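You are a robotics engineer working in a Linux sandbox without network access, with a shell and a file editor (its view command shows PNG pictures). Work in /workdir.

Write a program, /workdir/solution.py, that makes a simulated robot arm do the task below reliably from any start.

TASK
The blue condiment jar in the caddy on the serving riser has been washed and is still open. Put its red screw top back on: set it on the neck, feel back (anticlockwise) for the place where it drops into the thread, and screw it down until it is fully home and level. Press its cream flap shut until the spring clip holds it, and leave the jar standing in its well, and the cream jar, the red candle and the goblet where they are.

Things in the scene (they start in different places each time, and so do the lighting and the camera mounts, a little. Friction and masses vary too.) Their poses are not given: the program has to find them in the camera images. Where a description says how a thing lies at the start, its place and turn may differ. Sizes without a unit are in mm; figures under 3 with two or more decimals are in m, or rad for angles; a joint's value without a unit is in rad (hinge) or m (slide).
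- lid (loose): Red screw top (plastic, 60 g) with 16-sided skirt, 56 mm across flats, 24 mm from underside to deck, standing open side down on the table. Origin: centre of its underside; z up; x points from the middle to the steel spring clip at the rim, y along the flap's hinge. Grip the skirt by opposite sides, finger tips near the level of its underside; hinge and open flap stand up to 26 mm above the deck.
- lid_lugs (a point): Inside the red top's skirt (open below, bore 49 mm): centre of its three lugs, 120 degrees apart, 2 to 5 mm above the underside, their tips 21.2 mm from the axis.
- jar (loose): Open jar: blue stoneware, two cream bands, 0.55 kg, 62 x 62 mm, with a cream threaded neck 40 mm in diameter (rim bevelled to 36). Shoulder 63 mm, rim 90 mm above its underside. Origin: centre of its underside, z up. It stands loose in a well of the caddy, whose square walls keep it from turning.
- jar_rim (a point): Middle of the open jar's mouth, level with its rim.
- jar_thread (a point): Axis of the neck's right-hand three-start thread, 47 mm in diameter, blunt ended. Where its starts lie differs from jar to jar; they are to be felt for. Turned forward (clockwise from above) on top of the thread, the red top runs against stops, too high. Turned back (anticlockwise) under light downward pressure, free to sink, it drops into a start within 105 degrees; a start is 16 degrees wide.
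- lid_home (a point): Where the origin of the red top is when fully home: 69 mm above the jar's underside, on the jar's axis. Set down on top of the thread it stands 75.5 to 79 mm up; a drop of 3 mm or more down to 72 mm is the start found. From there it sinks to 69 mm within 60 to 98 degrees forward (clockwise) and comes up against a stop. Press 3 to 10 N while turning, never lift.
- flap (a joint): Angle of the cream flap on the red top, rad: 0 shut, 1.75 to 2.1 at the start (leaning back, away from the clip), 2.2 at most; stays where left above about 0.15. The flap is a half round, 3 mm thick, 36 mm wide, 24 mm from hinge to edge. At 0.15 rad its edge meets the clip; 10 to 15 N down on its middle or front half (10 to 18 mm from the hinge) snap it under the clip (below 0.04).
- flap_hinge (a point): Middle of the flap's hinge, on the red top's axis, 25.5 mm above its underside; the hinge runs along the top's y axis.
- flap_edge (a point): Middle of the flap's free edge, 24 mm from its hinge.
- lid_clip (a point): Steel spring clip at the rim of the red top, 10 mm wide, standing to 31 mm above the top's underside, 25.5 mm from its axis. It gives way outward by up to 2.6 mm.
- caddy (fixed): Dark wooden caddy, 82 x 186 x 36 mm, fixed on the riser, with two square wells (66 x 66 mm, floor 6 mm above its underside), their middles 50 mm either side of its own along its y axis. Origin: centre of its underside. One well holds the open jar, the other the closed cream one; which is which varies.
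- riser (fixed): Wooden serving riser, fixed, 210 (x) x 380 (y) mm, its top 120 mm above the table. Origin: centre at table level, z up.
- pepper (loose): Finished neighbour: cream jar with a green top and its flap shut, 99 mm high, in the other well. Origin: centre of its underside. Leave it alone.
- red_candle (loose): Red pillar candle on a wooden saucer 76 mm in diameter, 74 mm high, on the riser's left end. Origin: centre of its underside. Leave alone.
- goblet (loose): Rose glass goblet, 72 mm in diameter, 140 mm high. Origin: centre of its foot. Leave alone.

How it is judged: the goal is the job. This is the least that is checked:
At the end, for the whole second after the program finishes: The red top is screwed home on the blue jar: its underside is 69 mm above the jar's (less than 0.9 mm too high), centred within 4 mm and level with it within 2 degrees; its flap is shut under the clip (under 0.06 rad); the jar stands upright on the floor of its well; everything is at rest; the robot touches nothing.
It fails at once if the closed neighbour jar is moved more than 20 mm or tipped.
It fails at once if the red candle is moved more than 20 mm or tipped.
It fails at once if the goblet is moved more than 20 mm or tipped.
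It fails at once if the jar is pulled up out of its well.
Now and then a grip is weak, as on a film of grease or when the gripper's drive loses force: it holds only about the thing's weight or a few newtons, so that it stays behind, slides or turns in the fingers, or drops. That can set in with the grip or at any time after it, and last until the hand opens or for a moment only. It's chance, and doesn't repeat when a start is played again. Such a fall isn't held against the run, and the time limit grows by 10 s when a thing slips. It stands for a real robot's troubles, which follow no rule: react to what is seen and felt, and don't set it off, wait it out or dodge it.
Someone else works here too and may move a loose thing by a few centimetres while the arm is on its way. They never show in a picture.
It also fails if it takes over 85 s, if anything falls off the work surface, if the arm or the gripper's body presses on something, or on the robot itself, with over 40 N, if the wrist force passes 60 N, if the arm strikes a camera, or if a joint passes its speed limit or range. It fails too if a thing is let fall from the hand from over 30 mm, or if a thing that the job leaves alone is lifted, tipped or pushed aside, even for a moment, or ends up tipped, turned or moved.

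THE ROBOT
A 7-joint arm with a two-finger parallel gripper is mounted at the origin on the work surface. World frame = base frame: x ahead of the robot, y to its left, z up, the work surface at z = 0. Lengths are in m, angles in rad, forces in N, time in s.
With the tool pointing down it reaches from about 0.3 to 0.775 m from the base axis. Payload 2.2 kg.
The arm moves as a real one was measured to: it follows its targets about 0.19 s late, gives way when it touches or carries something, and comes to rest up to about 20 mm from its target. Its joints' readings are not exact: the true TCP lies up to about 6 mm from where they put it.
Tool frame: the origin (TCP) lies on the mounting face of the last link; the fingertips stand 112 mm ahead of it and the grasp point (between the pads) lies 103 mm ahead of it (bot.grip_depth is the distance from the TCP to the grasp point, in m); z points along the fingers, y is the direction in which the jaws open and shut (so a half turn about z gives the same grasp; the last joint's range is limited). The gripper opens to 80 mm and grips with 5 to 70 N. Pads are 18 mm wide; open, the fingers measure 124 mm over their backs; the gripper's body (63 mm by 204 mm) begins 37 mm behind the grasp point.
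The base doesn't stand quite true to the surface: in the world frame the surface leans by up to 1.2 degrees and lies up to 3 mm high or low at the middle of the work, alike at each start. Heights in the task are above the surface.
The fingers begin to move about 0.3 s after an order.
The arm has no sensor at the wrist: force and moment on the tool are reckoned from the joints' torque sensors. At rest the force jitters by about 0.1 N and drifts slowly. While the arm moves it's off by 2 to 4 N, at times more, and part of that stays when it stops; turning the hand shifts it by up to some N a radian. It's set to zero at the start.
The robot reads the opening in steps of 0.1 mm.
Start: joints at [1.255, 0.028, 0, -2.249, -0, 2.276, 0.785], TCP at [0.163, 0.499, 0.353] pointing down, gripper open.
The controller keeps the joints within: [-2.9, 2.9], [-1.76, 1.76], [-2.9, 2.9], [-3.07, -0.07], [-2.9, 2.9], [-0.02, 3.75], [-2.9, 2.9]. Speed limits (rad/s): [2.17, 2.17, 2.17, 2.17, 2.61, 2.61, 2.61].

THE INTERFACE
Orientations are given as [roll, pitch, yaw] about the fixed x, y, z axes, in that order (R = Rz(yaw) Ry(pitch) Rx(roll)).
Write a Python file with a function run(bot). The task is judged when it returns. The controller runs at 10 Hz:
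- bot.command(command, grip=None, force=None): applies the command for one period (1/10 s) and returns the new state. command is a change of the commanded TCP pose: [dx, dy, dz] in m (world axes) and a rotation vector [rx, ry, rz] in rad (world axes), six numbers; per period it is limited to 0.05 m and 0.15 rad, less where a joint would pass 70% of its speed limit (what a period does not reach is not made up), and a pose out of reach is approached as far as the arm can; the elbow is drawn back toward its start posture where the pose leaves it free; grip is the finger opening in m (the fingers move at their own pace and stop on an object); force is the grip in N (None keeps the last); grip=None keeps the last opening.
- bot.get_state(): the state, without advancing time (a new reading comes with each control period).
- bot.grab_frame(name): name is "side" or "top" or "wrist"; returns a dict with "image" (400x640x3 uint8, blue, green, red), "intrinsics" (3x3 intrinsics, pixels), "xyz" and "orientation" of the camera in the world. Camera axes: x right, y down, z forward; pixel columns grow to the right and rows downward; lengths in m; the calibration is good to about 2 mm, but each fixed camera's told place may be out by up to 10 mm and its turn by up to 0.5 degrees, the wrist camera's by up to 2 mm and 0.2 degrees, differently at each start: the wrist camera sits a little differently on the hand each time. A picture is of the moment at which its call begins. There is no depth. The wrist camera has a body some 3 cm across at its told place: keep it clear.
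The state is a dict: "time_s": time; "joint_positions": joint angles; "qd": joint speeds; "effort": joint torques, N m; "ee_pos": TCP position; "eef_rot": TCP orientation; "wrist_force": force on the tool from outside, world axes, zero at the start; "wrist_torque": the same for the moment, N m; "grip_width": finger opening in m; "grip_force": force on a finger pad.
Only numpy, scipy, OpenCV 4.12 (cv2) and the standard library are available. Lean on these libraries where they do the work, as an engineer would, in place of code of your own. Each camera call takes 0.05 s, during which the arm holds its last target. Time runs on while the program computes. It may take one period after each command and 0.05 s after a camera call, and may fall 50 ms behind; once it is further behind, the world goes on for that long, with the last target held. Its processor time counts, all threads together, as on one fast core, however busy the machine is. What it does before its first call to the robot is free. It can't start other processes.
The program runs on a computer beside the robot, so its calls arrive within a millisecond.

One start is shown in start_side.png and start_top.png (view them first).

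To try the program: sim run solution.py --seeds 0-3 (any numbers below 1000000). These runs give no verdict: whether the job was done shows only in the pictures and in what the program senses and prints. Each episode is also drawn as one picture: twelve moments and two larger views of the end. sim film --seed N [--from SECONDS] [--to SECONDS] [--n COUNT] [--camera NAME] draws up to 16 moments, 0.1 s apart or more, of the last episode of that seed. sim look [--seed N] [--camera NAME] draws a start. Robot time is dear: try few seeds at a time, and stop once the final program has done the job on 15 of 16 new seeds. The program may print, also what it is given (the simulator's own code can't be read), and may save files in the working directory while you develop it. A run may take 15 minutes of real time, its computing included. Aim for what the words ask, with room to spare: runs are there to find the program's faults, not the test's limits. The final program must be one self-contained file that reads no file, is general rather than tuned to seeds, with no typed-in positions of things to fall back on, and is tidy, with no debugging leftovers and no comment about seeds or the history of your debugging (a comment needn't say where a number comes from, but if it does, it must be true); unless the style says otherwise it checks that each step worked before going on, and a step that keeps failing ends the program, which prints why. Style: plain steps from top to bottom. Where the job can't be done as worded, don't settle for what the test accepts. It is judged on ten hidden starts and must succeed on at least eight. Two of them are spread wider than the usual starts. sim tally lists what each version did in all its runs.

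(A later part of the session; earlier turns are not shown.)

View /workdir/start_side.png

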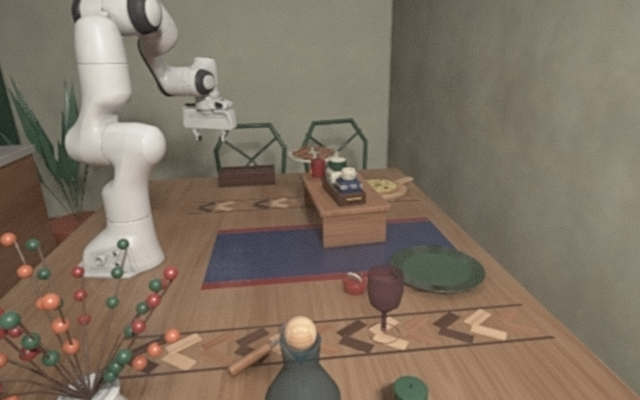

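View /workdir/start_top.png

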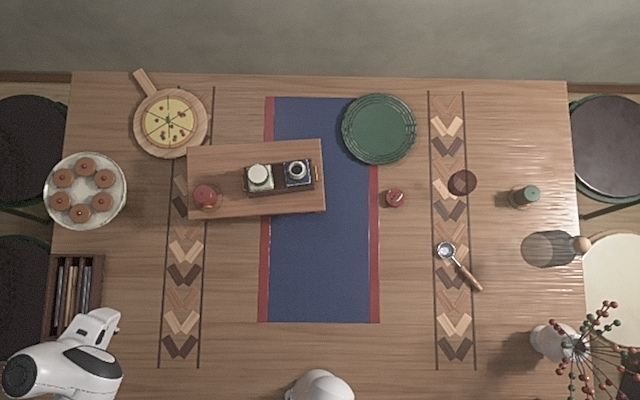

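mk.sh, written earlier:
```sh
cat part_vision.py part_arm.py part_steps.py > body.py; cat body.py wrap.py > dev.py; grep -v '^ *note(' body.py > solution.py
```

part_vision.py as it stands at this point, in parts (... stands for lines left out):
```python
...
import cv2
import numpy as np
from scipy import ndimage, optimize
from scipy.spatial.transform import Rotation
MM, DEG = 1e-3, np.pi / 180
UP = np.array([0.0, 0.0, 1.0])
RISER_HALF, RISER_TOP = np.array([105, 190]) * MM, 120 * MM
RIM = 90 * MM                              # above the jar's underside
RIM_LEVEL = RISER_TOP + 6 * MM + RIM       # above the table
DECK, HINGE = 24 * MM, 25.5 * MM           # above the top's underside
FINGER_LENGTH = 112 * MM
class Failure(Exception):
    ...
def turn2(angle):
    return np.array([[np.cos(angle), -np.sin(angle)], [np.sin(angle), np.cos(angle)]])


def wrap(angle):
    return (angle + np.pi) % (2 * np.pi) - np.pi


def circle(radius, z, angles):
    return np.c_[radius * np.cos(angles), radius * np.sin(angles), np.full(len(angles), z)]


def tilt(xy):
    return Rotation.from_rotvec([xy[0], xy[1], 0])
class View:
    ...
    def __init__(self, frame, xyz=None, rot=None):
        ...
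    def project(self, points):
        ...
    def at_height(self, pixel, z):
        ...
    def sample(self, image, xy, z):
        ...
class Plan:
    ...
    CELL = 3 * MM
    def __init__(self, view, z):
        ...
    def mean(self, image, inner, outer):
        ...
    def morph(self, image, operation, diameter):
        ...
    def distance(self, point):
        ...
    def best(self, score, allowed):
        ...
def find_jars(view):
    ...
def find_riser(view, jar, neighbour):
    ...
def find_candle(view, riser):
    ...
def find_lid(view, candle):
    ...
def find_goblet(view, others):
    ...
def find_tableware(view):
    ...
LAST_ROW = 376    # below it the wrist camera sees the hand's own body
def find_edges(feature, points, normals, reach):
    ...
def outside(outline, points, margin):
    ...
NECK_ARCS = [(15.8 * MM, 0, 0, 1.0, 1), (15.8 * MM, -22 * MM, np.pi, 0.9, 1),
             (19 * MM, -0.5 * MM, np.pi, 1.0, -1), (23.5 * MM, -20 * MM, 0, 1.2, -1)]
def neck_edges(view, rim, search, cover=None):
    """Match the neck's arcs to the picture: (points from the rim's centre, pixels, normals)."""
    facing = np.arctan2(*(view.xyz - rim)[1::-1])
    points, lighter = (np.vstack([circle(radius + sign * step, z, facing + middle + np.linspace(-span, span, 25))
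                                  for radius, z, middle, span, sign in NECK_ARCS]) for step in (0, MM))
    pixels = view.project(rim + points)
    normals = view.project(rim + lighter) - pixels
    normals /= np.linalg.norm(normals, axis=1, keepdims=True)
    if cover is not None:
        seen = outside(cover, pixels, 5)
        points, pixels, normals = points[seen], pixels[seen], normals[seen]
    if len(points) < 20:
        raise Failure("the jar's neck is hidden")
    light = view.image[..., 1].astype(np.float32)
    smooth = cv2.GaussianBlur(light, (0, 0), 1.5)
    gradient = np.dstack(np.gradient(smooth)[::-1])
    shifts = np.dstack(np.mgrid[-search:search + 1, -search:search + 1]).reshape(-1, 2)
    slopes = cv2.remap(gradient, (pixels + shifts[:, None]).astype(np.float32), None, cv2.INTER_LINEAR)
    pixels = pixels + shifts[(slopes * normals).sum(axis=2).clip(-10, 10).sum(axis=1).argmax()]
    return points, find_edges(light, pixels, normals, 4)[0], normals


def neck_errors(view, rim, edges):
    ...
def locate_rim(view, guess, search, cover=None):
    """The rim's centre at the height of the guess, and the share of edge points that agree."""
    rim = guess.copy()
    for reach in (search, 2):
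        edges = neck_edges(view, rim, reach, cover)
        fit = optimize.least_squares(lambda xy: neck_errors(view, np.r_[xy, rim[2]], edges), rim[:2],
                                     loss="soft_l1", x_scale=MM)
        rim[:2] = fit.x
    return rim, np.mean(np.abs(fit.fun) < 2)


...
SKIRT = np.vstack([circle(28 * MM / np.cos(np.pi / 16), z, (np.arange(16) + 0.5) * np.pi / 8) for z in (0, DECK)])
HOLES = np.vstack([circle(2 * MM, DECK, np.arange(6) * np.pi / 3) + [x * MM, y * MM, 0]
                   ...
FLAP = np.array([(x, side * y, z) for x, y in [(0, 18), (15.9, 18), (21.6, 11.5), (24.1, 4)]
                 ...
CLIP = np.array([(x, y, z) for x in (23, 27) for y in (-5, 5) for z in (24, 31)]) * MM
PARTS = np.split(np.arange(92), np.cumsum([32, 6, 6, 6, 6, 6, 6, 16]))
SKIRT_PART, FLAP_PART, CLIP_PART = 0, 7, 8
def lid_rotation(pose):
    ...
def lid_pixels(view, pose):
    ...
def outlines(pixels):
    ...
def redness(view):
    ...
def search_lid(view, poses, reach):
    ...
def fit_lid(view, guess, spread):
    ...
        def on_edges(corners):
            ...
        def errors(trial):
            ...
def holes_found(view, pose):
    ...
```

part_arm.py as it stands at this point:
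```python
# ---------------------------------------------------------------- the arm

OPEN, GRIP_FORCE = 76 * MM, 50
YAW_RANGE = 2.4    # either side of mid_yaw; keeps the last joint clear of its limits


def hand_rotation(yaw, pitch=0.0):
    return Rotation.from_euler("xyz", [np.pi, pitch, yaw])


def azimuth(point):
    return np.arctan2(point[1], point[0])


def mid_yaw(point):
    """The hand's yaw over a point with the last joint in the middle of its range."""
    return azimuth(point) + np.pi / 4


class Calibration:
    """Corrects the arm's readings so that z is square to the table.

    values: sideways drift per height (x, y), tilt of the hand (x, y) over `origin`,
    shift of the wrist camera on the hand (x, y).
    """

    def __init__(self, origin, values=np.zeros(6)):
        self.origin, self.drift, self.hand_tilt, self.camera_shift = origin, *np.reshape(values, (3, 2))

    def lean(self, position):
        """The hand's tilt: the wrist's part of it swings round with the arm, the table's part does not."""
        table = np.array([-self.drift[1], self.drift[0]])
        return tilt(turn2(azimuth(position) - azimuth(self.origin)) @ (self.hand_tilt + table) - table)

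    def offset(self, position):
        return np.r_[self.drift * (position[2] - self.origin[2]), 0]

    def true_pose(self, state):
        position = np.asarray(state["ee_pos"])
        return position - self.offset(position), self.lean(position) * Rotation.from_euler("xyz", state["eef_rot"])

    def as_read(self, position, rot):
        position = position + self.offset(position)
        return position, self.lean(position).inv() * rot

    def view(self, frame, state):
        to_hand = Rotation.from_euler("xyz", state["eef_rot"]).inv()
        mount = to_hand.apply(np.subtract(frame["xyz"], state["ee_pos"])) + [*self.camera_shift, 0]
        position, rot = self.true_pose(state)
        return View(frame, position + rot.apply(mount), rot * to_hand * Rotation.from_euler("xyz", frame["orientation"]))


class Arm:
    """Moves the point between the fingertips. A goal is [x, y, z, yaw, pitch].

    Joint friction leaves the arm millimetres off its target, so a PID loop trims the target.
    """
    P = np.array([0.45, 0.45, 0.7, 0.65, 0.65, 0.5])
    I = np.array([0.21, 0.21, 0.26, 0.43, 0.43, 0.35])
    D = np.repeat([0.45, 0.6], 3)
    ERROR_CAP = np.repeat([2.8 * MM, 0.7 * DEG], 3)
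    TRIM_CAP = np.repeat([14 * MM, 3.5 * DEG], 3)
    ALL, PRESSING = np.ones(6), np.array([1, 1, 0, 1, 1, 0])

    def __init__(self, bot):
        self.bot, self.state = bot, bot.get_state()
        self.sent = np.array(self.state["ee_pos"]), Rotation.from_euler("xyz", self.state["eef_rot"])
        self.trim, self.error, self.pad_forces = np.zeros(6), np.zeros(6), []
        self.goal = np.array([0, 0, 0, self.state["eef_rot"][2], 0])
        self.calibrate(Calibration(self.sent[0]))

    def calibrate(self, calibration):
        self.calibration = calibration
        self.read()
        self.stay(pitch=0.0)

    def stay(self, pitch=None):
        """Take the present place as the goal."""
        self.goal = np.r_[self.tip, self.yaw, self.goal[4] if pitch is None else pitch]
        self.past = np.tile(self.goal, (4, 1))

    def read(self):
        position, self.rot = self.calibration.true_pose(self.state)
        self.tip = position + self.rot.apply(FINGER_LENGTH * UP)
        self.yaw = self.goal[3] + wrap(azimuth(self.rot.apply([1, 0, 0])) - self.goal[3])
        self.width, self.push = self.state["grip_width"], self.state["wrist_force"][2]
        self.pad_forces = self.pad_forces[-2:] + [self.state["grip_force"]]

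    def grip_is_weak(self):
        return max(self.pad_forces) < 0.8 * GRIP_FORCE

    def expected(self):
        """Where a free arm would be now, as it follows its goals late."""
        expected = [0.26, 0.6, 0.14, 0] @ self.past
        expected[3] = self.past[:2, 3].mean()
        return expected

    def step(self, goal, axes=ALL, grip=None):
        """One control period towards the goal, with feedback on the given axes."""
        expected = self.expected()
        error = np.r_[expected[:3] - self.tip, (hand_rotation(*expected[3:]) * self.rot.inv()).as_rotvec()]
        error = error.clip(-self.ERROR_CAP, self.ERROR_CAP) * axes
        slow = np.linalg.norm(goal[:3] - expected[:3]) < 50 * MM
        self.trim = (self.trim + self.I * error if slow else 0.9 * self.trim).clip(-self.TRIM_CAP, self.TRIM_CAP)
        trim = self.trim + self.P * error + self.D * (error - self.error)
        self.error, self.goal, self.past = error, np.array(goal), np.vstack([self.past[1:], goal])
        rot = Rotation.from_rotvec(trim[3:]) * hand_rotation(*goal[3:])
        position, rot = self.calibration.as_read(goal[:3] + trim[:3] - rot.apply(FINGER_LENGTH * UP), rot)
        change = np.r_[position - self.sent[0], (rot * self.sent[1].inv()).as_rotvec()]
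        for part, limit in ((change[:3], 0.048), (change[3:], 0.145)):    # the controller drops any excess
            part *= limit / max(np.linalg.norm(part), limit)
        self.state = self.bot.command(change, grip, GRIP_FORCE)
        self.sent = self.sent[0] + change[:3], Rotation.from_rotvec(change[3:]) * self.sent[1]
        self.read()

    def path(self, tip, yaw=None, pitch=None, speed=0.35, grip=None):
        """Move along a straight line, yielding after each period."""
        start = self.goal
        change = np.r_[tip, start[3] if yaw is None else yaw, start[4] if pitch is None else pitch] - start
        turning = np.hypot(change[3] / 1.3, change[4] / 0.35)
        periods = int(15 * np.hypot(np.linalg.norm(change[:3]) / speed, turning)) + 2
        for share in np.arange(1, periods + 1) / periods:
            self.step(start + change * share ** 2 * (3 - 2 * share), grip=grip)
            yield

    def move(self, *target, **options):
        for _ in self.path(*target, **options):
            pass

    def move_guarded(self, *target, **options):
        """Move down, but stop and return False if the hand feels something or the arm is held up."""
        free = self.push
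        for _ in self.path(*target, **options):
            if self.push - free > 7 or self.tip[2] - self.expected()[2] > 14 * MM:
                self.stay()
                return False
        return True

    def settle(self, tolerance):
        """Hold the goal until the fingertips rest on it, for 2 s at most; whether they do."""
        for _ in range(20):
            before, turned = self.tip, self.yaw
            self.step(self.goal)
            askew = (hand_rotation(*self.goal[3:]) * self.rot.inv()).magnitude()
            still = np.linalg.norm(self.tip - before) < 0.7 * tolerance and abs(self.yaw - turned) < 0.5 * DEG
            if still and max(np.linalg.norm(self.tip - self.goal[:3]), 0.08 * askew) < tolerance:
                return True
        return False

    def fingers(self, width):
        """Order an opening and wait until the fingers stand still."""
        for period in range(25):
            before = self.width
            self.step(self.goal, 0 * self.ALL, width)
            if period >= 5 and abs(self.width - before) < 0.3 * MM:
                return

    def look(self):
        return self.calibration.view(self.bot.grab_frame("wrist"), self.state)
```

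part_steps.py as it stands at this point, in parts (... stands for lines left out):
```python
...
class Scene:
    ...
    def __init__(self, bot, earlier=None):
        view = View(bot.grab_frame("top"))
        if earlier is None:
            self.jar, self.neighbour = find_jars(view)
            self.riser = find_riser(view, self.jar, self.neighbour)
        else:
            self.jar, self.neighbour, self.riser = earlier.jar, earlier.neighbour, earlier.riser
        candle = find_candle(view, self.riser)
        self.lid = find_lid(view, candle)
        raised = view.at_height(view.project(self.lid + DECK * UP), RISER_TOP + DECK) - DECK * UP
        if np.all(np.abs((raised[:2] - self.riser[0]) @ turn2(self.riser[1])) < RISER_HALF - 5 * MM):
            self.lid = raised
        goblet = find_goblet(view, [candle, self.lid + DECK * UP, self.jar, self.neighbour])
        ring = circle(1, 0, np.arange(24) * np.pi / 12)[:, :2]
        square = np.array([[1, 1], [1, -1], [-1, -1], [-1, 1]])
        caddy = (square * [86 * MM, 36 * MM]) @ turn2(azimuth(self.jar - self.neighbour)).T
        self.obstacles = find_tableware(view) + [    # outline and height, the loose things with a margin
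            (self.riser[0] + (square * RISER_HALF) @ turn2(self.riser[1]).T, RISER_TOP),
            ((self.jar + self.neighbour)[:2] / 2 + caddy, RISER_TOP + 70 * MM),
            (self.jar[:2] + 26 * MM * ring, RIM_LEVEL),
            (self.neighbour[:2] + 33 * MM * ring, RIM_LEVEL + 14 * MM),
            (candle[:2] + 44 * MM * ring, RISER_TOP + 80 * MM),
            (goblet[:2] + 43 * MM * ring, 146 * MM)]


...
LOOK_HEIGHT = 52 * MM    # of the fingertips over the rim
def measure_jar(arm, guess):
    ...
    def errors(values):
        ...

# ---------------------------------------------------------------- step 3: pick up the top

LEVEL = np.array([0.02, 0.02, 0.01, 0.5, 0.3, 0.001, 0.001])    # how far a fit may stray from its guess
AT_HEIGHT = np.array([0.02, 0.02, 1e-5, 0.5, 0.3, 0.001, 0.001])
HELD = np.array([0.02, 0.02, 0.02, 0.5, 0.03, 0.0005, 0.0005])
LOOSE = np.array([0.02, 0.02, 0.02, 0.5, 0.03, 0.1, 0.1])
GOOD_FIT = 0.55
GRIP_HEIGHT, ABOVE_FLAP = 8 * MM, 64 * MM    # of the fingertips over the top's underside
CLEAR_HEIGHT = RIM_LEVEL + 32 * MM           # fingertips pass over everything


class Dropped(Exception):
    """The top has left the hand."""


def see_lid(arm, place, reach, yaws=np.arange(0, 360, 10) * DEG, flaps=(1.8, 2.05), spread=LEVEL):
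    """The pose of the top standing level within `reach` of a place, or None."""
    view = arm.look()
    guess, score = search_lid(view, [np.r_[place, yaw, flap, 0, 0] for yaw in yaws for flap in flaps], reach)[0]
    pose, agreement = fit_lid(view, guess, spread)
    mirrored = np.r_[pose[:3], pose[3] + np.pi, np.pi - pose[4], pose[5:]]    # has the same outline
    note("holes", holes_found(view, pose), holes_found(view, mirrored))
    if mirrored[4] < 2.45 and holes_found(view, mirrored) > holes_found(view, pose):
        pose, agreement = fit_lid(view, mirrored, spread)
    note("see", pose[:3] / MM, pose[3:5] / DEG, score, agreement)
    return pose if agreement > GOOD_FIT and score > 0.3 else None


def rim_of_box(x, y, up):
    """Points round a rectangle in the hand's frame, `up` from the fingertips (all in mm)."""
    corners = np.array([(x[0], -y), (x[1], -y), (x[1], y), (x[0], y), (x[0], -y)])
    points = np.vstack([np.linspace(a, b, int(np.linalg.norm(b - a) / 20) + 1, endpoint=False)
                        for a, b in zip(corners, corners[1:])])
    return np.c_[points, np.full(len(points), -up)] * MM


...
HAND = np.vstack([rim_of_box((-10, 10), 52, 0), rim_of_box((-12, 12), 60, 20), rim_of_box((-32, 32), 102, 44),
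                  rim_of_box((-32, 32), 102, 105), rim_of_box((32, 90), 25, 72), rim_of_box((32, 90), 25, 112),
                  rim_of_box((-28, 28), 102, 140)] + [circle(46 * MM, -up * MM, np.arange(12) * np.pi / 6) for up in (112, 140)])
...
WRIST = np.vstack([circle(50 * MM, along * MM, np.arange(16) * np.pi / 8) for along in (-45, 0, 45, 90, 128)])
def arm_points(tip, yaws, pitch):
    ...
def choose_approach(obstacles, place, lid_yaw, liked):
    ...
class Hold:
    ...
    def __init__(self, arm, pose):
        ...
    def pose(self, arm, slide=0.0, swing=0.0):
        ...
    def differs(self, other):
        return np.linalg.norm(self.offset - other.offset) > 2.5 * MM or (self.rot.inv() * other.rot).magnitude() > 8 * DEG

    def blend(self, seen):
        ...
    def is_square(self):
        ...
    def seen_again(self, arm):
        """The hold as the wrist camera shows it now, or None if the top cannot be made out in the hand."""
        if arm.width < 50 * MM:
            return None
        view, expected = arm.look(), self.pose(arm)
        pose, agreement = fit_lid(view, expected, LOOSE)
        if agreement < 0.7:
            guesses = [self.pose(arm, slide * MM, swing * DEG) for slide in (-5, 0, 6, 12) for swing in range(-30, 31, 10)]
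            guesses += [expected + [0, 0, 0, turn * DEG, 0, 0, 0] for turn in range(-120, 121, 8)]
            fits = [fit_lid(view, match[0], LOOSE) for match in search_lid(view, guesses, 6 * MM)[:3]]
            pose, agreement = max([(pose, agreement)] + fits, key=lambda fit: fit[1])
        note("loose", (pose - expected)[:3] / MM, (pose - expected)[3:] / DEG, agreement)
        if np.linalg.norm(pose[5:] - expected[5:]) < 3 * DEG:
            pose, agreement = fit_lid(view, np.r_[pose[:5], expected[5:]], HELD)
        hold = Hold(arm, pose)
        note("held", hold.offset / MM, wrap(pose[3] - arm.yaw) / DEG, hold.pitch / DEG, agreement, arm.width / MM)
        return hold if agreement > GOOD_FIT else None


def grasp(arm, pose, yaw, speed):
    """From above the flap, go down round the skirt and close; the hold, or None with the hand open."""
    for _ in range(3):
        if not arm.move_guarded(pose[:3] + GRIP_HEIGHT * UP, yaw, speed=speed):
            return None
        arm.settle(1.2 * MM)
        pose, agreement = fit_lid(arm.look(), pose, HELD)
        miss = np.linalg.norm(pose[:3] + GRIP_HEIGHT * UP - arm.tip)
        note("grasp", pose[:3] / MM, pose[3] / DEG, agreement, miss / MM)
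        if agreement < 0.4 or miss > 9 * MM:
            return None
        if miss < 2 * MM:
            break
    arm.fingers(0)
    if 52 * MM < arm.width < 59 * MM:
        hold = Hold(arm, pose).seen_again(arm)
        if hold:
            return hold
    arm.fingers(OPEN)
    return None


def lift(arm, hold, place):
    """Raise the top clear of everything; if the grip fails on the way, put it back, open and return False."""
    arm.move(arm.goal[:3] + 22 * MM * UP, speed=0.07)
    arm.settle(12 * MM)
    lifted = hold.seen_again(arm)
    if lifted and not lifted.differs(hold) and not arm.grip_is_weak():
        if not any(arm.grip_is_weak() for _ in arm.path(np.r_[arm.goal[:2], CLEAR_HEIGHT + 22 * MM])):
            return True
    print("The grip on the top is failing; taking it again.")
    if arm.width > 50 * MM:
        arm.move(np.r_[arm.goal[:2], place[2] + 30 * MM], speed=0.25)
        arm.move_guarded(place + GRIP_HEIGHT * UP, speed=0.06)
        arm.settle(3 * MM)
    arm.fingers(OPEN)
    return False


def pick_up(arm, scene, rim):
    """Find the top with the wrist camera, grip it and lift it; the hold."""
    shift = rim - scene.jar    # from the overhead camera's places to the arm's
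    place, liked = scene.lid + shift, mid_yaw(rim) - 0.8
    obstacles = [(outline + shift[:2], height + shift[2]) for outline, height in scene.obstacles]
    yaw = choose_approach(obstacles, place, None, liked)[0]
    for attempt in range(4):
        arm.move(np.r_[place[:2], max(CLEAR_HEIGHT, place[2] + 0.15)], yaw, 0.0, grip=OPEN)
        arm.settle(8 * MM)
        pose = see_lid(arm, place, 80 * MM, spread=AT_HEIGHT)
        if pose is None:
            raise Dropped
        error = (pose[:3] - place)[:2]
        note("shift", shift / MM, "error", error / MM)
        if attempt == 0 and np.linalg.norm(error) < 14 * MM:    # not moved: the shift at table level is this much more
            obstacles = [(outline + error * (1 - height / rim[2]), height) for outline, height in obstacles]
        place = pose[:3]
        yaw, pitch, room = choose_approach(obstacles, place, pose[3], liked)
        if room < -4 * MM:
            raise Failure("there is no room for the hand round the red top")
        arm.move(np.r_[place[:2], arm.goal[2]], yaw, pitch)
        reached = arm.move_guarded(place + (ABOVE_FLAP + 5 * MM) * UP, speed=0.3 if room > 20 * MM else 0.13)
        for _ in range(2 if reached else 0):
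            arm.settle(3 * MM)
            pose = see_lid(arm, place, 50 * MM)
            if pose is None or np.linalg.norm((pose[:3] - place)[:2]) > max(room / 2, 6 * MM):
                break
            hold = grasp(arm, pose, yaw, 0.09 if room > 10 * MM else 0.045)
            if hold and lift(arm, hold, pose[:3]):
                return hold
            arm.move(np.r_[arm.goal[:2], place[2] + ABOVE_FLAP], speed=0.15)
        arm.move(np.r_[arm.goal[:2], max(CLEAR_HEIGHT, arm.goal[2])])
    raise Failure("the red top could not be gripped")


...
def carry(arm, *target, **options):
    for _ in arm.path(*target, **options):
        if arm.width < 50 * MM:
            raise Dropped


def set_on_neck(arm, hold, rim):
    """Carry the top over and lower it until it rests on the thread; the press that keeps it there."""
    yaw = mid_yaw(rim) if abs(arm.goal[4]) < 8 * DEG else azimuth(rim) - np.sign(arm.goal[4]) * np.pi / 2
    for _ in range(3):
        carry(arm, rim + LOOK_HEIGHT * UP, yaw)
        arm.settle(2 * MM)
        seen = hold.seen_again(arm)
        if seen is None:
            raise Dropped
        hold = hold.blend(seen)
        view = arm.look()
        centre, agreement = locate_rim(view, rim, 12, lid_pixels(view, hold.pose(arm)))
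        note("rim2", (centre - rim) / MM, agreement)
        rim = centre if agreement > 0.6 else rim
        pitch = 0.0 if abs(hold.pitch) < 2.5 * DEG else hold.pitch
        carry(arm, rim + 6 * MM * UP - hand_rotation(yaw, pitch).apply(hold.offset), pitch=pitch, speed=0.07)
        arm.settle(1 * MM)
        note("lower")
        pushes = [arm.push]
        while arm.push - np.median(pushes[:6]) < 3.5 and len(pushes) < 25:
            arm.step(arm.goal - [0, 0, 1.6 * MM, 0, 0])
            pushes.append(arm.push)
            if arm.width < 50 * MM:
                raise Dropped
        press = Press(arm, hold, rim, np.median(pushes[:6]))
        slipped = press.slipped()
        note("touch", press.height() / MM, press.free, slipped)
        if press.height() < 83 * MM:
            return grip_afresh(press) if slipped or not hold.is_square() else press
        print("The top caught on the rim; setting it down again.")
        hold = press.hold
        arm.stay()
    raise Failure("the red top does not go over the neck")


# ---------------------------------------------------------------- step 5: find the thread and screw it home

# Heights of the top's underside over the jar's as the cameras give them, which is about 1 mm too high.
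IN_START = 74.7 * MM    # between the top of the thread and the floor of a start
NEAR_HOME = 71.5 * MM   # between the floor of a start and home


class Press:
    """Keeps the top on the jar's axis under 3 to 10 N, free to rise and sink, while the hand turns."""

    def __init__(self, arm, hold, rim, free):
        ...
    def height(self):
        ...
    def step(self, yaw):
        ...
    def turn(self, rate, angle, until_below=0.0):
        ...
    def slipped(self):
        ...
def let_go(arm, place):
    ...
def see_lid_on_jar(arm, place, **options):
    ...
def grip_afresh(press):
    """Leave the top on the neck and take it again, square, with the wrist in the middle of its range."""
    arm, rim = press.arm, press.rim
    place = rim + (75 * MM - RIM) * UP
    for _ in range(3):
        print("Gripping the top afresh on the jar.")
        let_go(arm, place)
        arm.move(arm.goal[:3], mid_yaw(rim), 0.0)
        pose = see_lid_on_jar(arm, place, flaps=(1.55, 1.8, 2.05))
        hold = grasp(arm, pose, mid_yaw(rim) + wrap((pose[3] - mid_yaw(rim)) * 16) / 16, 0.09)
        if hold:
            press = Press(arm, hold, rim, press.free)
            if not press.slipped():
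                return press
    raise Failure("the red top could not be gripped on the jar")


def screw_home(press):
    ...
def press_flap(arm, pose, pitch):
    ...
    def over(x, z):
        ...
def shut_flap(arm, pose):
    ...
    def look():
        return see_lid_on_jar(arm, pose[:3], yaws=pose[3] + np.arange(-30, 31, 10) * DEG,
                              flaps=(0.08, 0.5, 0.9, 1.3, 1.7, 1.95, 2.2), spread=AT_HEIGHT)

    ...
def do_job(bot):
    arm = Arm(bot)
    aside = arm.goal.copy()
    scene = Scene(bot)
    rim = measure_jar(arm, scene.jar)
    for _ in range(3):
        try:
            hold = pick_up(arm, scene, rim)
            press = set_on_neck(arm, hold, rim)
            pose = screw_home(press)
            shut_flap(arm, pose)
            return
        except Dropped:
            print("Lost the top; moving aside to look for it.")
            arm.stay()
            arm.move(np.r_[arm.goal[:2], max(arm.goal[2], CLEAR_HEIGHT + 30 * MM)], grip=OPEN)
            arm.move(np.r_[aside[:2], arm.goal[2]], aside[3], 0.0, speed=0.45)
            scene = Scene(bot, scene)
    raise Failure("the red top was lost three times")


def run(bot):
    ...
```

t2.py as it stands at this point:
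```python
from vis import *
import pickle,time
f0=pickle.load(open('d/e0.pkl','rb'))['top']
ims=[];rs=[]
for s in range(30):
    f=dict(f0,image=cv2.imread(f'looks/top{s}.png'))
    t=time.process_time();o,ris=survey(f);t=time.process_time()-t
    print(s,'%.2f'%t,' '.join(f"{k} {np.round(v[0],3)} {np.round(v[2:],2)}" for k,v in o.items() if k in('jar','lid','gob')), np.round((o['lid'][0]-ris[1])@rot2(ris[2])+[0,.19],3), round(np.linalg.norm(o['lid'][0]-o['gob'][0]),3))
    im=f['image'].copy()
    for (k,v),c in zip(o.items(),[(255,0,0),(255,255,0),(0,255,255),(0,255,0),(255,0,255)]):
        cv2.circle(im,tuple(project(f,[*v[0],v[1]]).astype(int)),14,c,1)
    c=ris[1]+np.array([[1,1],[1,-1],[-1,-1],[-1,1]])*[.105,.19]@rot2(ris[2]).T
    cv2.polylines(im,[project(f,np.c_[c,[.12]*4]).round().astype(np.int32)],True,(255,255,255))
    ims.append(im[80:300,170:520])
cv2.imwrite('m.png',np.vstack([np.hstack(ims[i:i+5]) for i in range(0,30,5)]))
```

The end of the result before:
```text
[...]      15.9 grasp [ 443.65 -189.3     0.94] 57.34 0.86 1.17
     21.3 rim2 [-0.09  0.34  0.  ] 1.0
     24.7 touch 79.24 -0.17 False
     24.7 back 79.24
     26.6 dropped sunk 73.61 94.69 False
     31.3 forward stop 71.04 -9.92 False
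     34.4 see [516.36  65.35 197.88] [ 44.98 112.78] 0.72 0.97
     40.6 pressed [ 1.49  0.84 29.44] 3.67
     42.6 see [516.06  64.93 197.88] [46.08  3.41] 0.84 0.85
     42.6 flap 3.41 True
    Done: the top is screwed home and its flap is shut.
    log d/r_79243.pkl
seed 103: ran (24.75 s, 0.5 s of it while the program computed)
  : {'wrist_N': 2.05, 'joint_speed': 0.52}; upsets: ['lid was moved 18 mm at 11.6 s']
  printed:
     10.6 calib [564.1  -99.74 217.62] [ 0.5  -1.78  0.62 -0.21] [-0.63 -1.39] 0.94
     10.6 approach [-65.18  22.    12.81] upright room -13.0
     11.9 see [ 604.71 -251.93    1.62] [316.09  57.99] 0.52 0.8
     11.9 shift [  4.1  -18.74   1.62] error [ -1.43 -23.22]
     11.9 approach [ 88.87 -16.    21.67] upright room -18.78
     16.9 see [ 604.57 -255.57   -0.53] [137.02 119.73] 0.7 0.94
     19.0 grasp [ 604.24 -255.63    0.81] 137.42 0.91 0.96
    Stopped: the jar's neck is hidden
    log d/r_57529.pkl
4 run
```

```bash
cd /workdir; python3 - <<'E'
def sub(s,a,b):
    assert s.count(a)==1,(s.count(a),a); return s.replace(a,b)
s=open('part_vision.py').read()
s=sub(s,"""    if cover is not None:
        seen = outside(cover, pixels, 5)
        points, pixels, normals = points[seen], pixels[seen], normals[seen]
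    if len(points) < 20:
        raise Failure("the jar's neck is hidden")
""","""    if cover is not None:
        seen = outside(cover, pixels, 5)
        points, pixels, normals = points[seen], pixels[seen], normals[seen]
""")
s=sub(s,"""    rim = guess.copy()
    for reach""","""    rim = guess.copy()
    if cover is not None and not outside(cover, view.project(rim + circle(12 * MM, 0, [azimuth(view.xyz - rim)])), 0)[0]:
        return rim, 0.0
    for reach""")
s=sub(s,"facing = np.arctan2(*(view.xyz - rim)[1::-1])","facing = azimuth(view.xyz - rim)")
s=sub(s,"def circle(","def azimuth(point):\n    return np.arctan2(point[1], point[0])\n\n\ndef circle(")
open('part_vision.py','w').write(s)
s=open('part_arm.py').read()
s=sub(s,"def azimuth(point):\n    return np.arctan2(point[1], point[0])\n\n\n","")
s=sub(s,"""    def grip_is_weak(self):""","""    def holds_skirt(self):
        return 50 * MM < self.width < 60 * MM

    def grip_is_weak(self):""")
open('part_arm.py','w').write(s)
s=open('part_steps.py').read()
s=sub(s,"""        raised = view.at_height(view.project(self.lid + DECK * UP), RISER_TOP + DECK) - DECK * UP
        if np.all(np.abs((raised[:2] - self.riser[0]) @ turn2(self.riser[1])) < RISER_HALF - 5 * MM):
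            self.lid = raised
""","""        on_riser, on_neck = (view.at_height(view.project(self.lid + DECK * UP), z + DECK) - DECK * UP
                             for z in (RISER_TOP, RIM_LEVEL - 10 * MM))
        if np.linalg.norm(on_neck - self.jar) < 25 * MM:
            self.lid = on_neck
        elif np.all(np.abs((on_riser[:2] - self.riser[0]) @ turn2(self.riser[1])) < RISER_HALF - 5 * MM):
            self.lid = on_riser
""")
a=s.index("def see_lid("); b=s.index("def rim_of_box")
s=s[:a]+'''def see_lid(arm, place, reach, spread=LEVEL, yaws=np.arange(0, 360, 10) * DEG, flap_sets=(OPEN_FLAPS, LOW_FLAPS)):
    """The pose of the top standing level within `reach` of a place, or None."""
    view = arm.look()
    for flaps in flap_sets:
        guess, score = search_lid(view, [np.r_[place, yaw, flap, 0, 0] for yaw in yaws for flap in flaps], reach)[0]
        pose, agreement = fit_lid(view, guess, spread)
        mirrored = np.r_[pose[:3], pose[3] + np.pi, np.pi - pose[4], pose[5:]]    # has the same outline
        note("holes", holes_found(view, pose), holes_found(view, mirrored))
        if mirrored[4] < 2.45 and holes_found(view, mirrored) > holes_found(view, pose):
            pose, agreement = fit_lid(view, mirrored, spread)
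        note("see", pose[:3] / MM, pose[3:5] / DEG, score, agreement)
        if agreement > GOOD_FIT and score > 0.3:
            return pose
    return None


'''+s[b:]
s=sub(s,"GOOD_FIT = 0.55\n","GOOD_FIT = 0.55\nOPEN_FLAPS, LOW_FLAPS = (1.55, 1.8, 2.05), (0.08, 0.55, 1.0)\n")
s=sub(s,"""        if arm.width < 50 * MM:
            return None""","""        if not arm.holds_skirt():
            return None""")
s=sub(s,"""    if 52 * MM < arm.width < 59 * MM:
        hold = Hold(arm, pose).seen_again(arm)
        if hold:
            return hold
    arm.fingers(OPEN)
    return None
""","""    hold = Hold(arm, pose).seen_again(arm)
    if hold is None:
        arm.fingers(OPEN)
    return hold
""")
s=sub(s,"> 2.5 * MM or (self.rot","> 2.8 * MM or (self.rot")
s=sub(s,"""    if arm.width > 50 * MM:
        arm.move(np.r_[arm.goal[:2], place[2] + 30 * MM], speed=0.25)
        arm.move_guarded(""","""    if all(arm.holds_skirt() for _ in arm.path(np.r_[arm.goal[:2], place[2] + 30 * MM], speed=0.25)):
        arm.move_guarded(""")
s=sub(s,"""        arm.settle(3 * MM)
    arm.fingers(OPEN)
    return False""","""        arm.settle(3 * MM)
    arm.stay()
    arm.fingers(OPEN)
    return False""")
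s=sub(s,"""    place, liked = scene.lid + shift, mid_yaw(rim) - 0.8
""","""    place = scene.lid + shift
""")
s=sub(s,"choose_approach(obstacles, place, None, liked)","choose_approach(obstacles, place, None, mid_yaw(rim) - 0.8)")
s=sub(s,"choose_approach(obstacles, place, pose[3], liked)","choose_approach(obstacles, place, pose[3], yaw)")
s=sub(s,"""        if arm.width < 50 * MM:
            raise Dropped


def set_on""","""        if not arm.holds_skirt():
            raise Dropped


def set_on""")
s=sub(s,"""        seen = hold.seen_again(arm)
        if seen is None:
            raise Dropped
        hold = hold.blend(seen)
        view = arm.look()
        centre, agreement = locate_rim(view, rim, 12, lid_pixels(view, hold.pose(arm)))
        note("rim2", (centre - rim) / MM, agreement)
        rim = centre if agreement > 0.6 else rim
""","""        hold = hold.blend(hold.seen_again(arm) or hold)
        if abs(arm.goal[4]) < 8 * DEG:    # seen as in step 2, the neck shows whether the jar has shifted in its well
            view = arm.look()
            centre, agreement = locate_rim(view, rim, 12, lid_pixels(view, hold.pose(arm)))
            note("rim2", (centre - rim) / MM, agreement)
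            rim = centre if agreement > 0.6 else rim
""")
s=sub(s,"""            if arm.width < 50 * MM:
                raise Dropped""","""            if not arm.holds_skirt():
                raise Dropped""")
s=sub(s,"press.height() < 83 * MM","press.height() < 84.5 * MM")
s=sub(s,"about 1 mm too high","about 1.5 mm too high").replace("IN_START = 74.7","IN_START = 75.2").replace("NEAR_HOME = 71.5","NEAR_HOME = 72.0")
s=sub(s,"""    arm.settle(3 * MM)
    pose = see_lid(arm, place, 12 * MM, **options)
    if pose is None:
        raise Dropped
    return pose
""","""    for _ in range(2):
        arm.settle(3 * MM)
        pose = see_lid(arm, place, 12 * MM, **options)
        if pose is not None:
            return pose
        arm.move(arm.goal[:3] + 15 * MM * UP, speed=0.1)
    raise Failure("the red top is not to be seen level on the jar")
""")
s=sub(s,"see_lid_on_jar(arm, place, flaps=(1.55, 1.8, 2.05))","see_lid_on_jar(arm, place)")
s=sub(s,"flaps=(0.08, 0.5, 0.9, 1.3, 1.7, 1.95, 2.2), spread","flap_sets=[LOW_FLAPS + OPEN_FLAPS], spread")
s=sub(s,"""            hold = pick_up(arm, scene, rim)
            press = set_on_neck(arm, hold, rim)
            pose = screw_home(press)
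            shut_flap(arm, pose)
            return
""","""            hold = pick_up(arm, scene, rim)
            press = set_on_neck(arm, hold, rim)
            break
""")
s=sub(s,"""    raise Failure("the red top was lost three times")
""","""    else:
        raise Failure("the red top was lost three times, or does not lie open side down")
    pose = screw_home(press)
    shut_flap(arm, pose)
""")
open('part_steps.py','w').write(s)
E
sh mk.sh
for s in $(seq 30 101); do f=$(sim look --seed $s --camera top | awk '{print $2}'); mv $f looks/top$s.png; done
cat > t4.py <<'E'
from body import *
import body,pickle,sys
np.set_printoptions(precision=0,suppress=True)
body.note=lambda *a:0
f0=pickle.load(open('d/e0.pkl','rb'))['top']
class B:
    def grab_frame(s,n): return s.f
ims=[]
for s in range(30,102):
    b=B(); b.f=dict(f0,image=cv2.imread(f'looks/top{s}.png')); v=View(b.f); im=b.f['image'].copy()
    try:
        sc=Scene(b); yaw,pitch,room=choose_approach(sc.obstacles,sc.lid,None,mid_yaw(sc.jar)-.8)
        if pitch or room<.015 or np.hypot(*sc.jar[:2])>.7 or np.hypot(*sc.lid[:2])>.7: print(s,sc.jar*1e3,sc.lid*1e3,round(yaw/DEG),round(pitch/DEG),round(room/MM))
        for o,h in sc.obstacles[-6:]: cv2.polylines(im,[v.project(np.c_[o,np.full(len(o),h)]).round().astype(np.int32)],True,(255,255,255))
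        cv2.circle(im,tuple(v.project(sc.lid+.02*UP).round().astype(int)),14,(0,255,0)); cv2.circle(im,tuple(v.project(sc.jar).round().astype(int)),3,(0,255,255),-1)
    except Failure as e: print(s,e)
    cv2.putText(im,str(s),(170,100),0,.5,(0,0,0)); ims.append(im[80:290,165:495])
for k in (0,1): cv2.imwrite(['m.png','m2.png'][k],np.vstack([np.hstack(ims[i:i+6]) for i in range(36*k,36*k+36,6)]))
E
python3 t4.py
```

View /workdir/m.png

View /workdir/m2.png

```text
34 [509. 192. 216.] [ 521. -363.    0.] 147 22 20
38 [ 515. -102.  216.] [ 575. -372.    0.] 131 11 20
39 [635.  66. 216.] [ 542. -303.    0.] 104 11 25
48 [617.  42. 216.] [ 572. -426.    0.] -41 0 19
51 [491. -60. 216.] [ 587. -225.    0.] -32 11 25
60 [ 530. -123.  216.] [ 572. -240.    0.] -81 22 17
61 [656. -27. 216.] [506. -90.   0.] 171 16 9
63 [572. 141. 216.] [ 578. -354.    0.] 150 11 18
67 [470.  -9. 216.] [ 401. -303.    0.] 46 -11 25
76 [533. -39. 216.] [ 647. -156.    0.] -48 11 20
80 [680. -84. 216.] [ 617. -210.    0.] -99 11 22
86 [602. -33. 216.] [ 461. -117.    0.] -107 22 11
```

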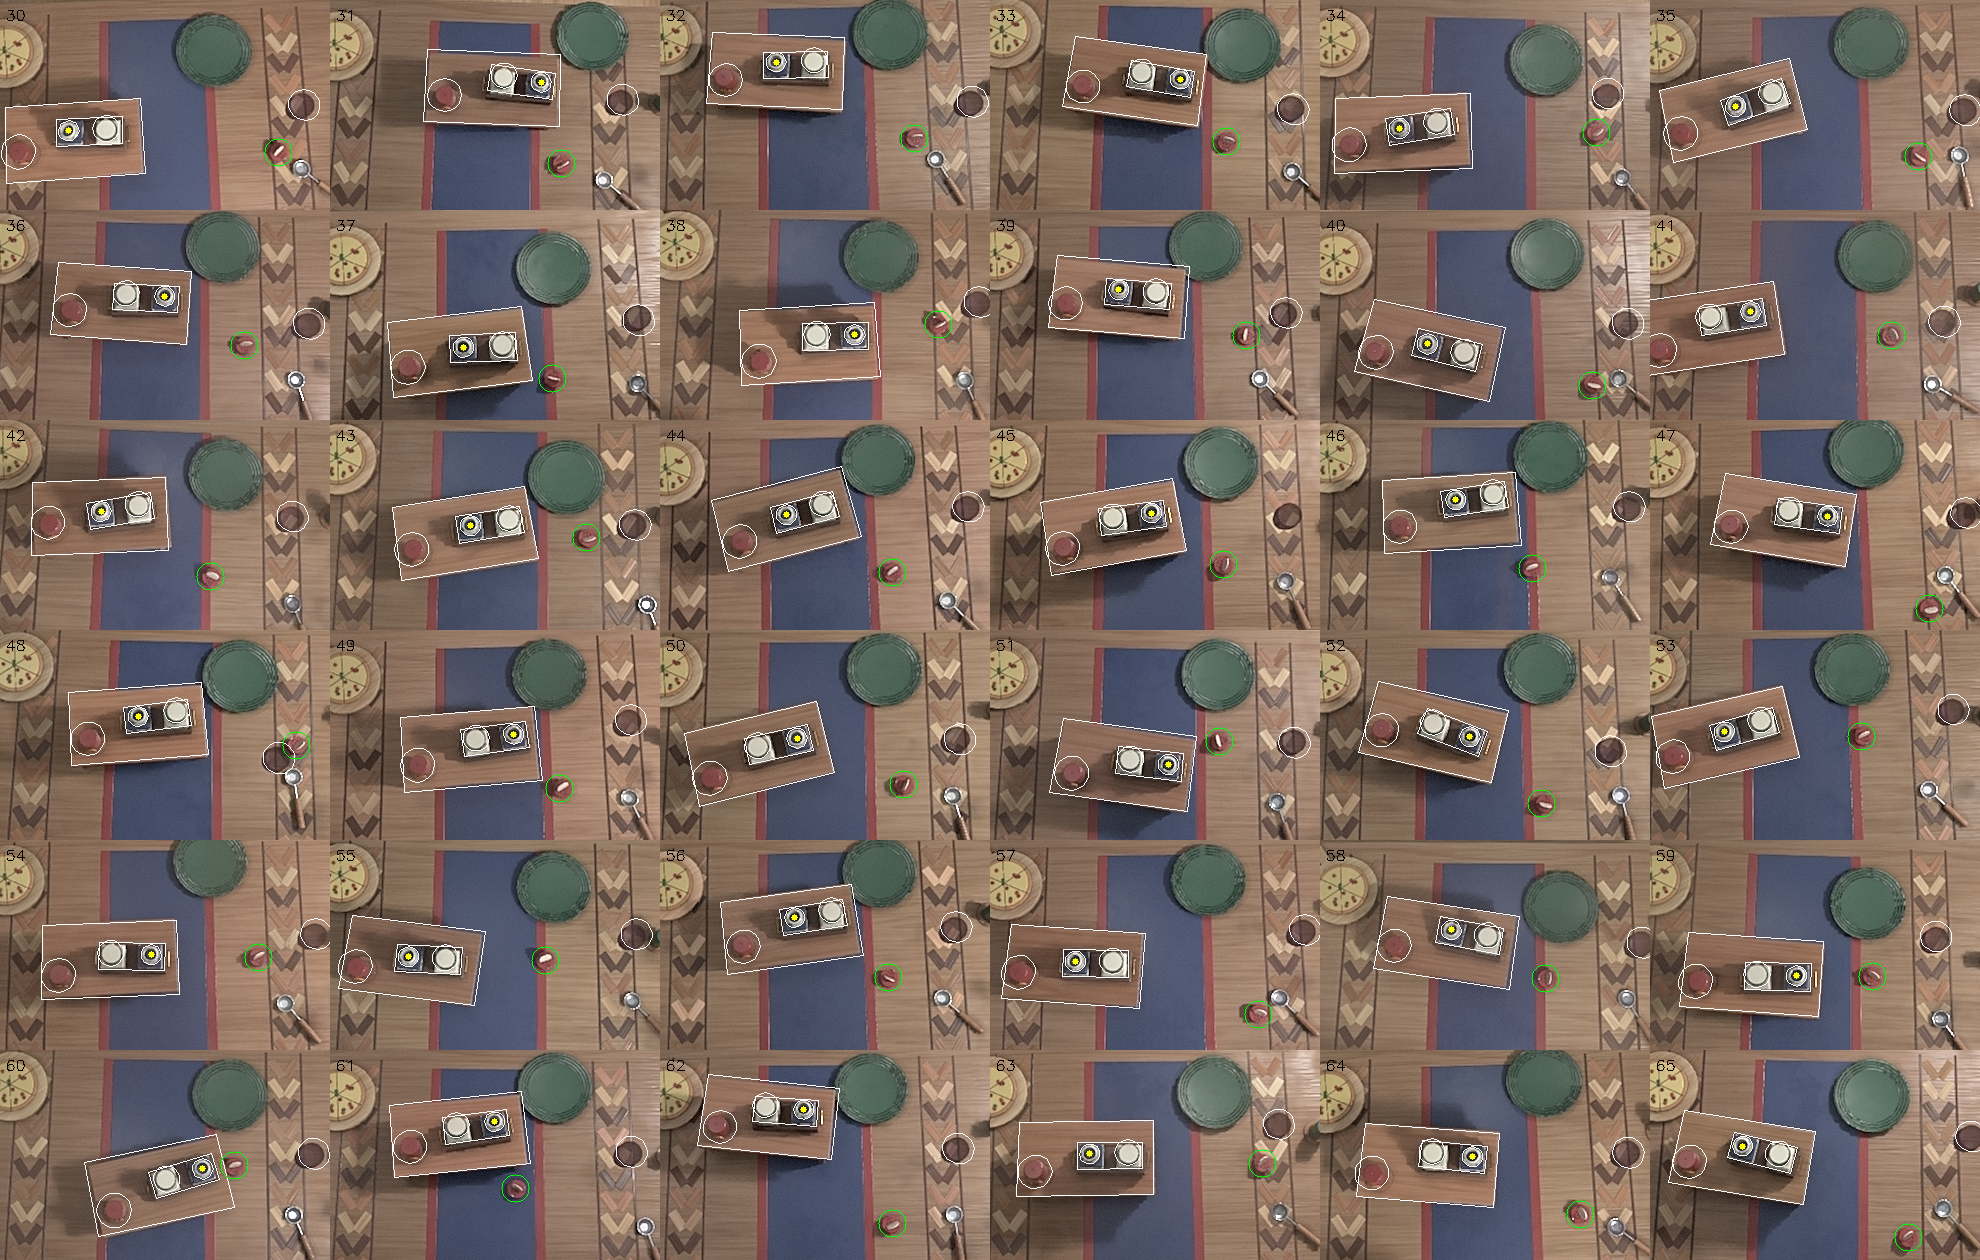

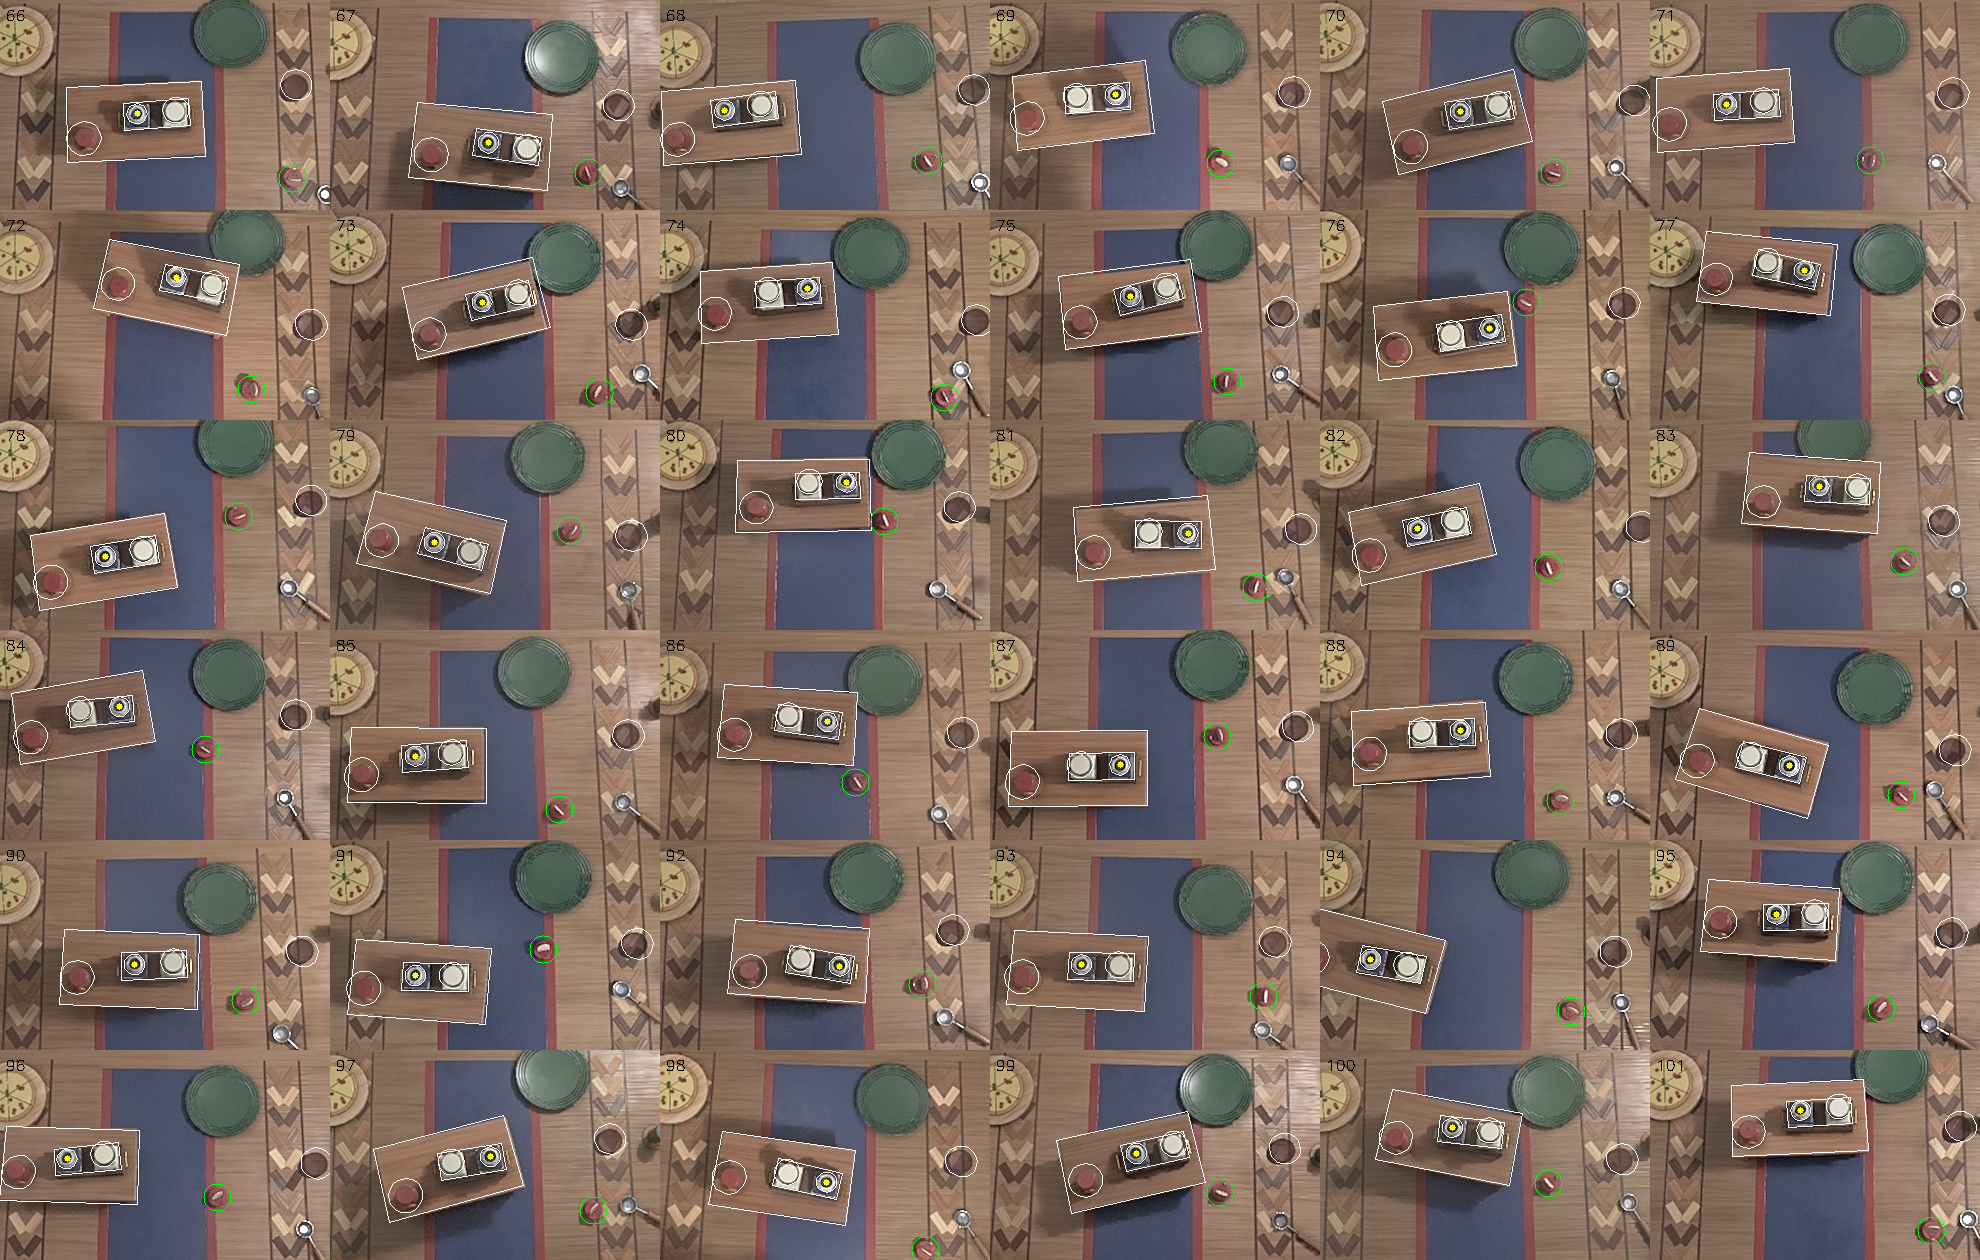

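```bash
cd /workdir; cat > t5.py <<'E'
from body import *
import body,pickle,sys,inspect
np.set_printoptions(precision=0,suppress=True)
f0=pickle.load(open('d/e0.pkl','rb'))['top']
class B:
    def grab_frame(s,n): return s.f
ob=Plan.best; R=[]
def best(s,score,allowed):
    p,v=ob(s,score,allowed); p2,v2=ob(s,score,allowed&(s.distance(p)>.07)); R.append((s.z,p,v,p2,v2)); return p,v
Plan.best=best; rows=[]
for s in range(102):
    b=B(); b.f=dict(f0,image=cv2.imread(f'looks/top{s}.png')); R.clear(); Scene(b); rows.append((s,R[0],R[3],R[4]))
for k,n in ((1,'jar'),(2,'lid'),(3,'goblet')):
    print(n)
    for r in sorted(rows,key=lambda r:r[k][2]-r[k][4])[:5]: print(r[0],r[k][1]*1e3,round(r[k][2],2),r[k][3]*1e3,round(r[k][4],2))
E
python3 t5.py; python3 -c "
import cv2,numpy as np
cv2.imwrite('m.png',np.hstack([cv2.resize(cv2.imread(f'looks/top{s}.png')[110:270,380:540],None,fx=4,fy=4) for s in (45,48)]))"
```

View /workdir/m.png

```text
jar
77 [686.   0. 216.] 0.61 [359. 561. 216.] 0.38
83 [671. -39. 216.] 0.56 [350. 564. 216.] 0.3
54 [542.   9. 216.] 0.64 [ 215. -660.  216.] 0.35
100 [641.  57. 216.] 0.61 [ 200. -660.  216.] 0.31
10 [590.  12. 216.] 0.69 [ 260. -660.  216.] 0.36
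lid
66 [ 383. -399.   24.] 0.09 [ 650. -102.   24.] 0.02
24 [ 431. -324.   24.] 0.12 [ 608. -453.   24.] 0.04
41 [ 542. -261.   24.] 0.13 [464. 339.  24.] 0.03
48 [ 569. -423.   24.] 0.17 [ 569. -159.   24.] 0.06
57 [ 398. -330.   24.] 0.21 [ 629. -453.   24.] 0.09
goblet
85 [ 578. -393.  110.] 0.12 [263. 597. 110.] 0.12
79 [ 548. -399.  110.] 0.09 [293. 597. 110.] 0.08
45 [287. 597. 110.] 0.13 [ 614. -402.  110.] 0.12
23 [ 587. -402.  110.] 0.14 [317. 597. 110.] 0.13
51 [ 557. -408.  110.] 0.15 [ 560. -162.  110.] 0.12
```

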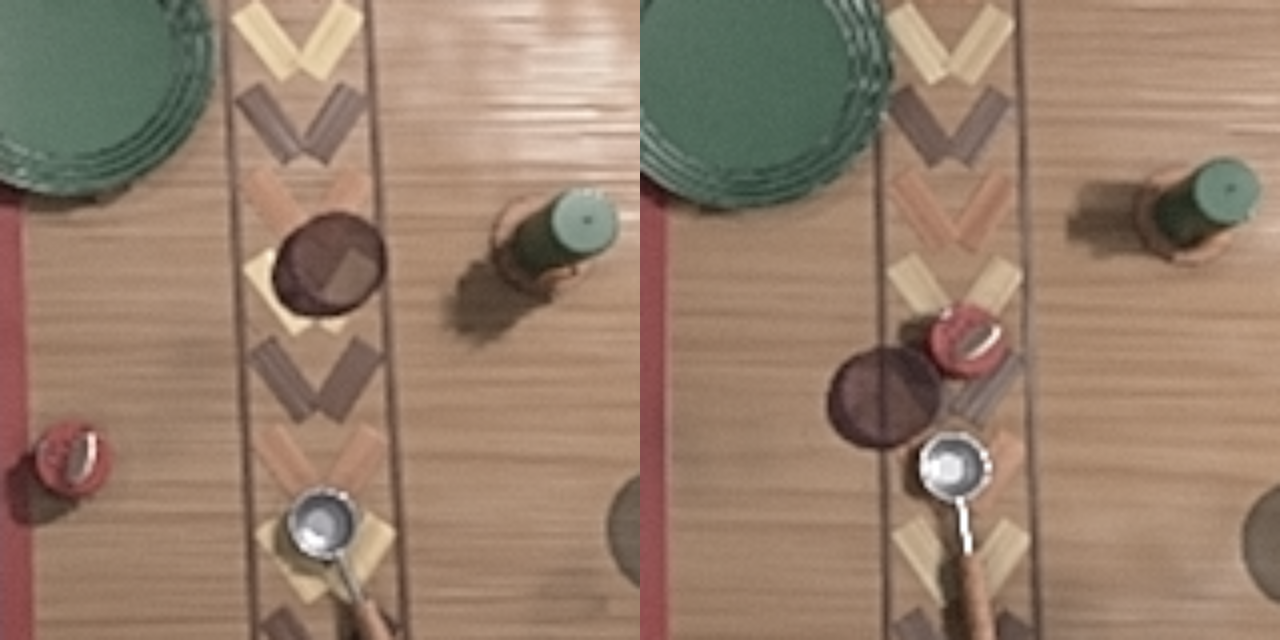

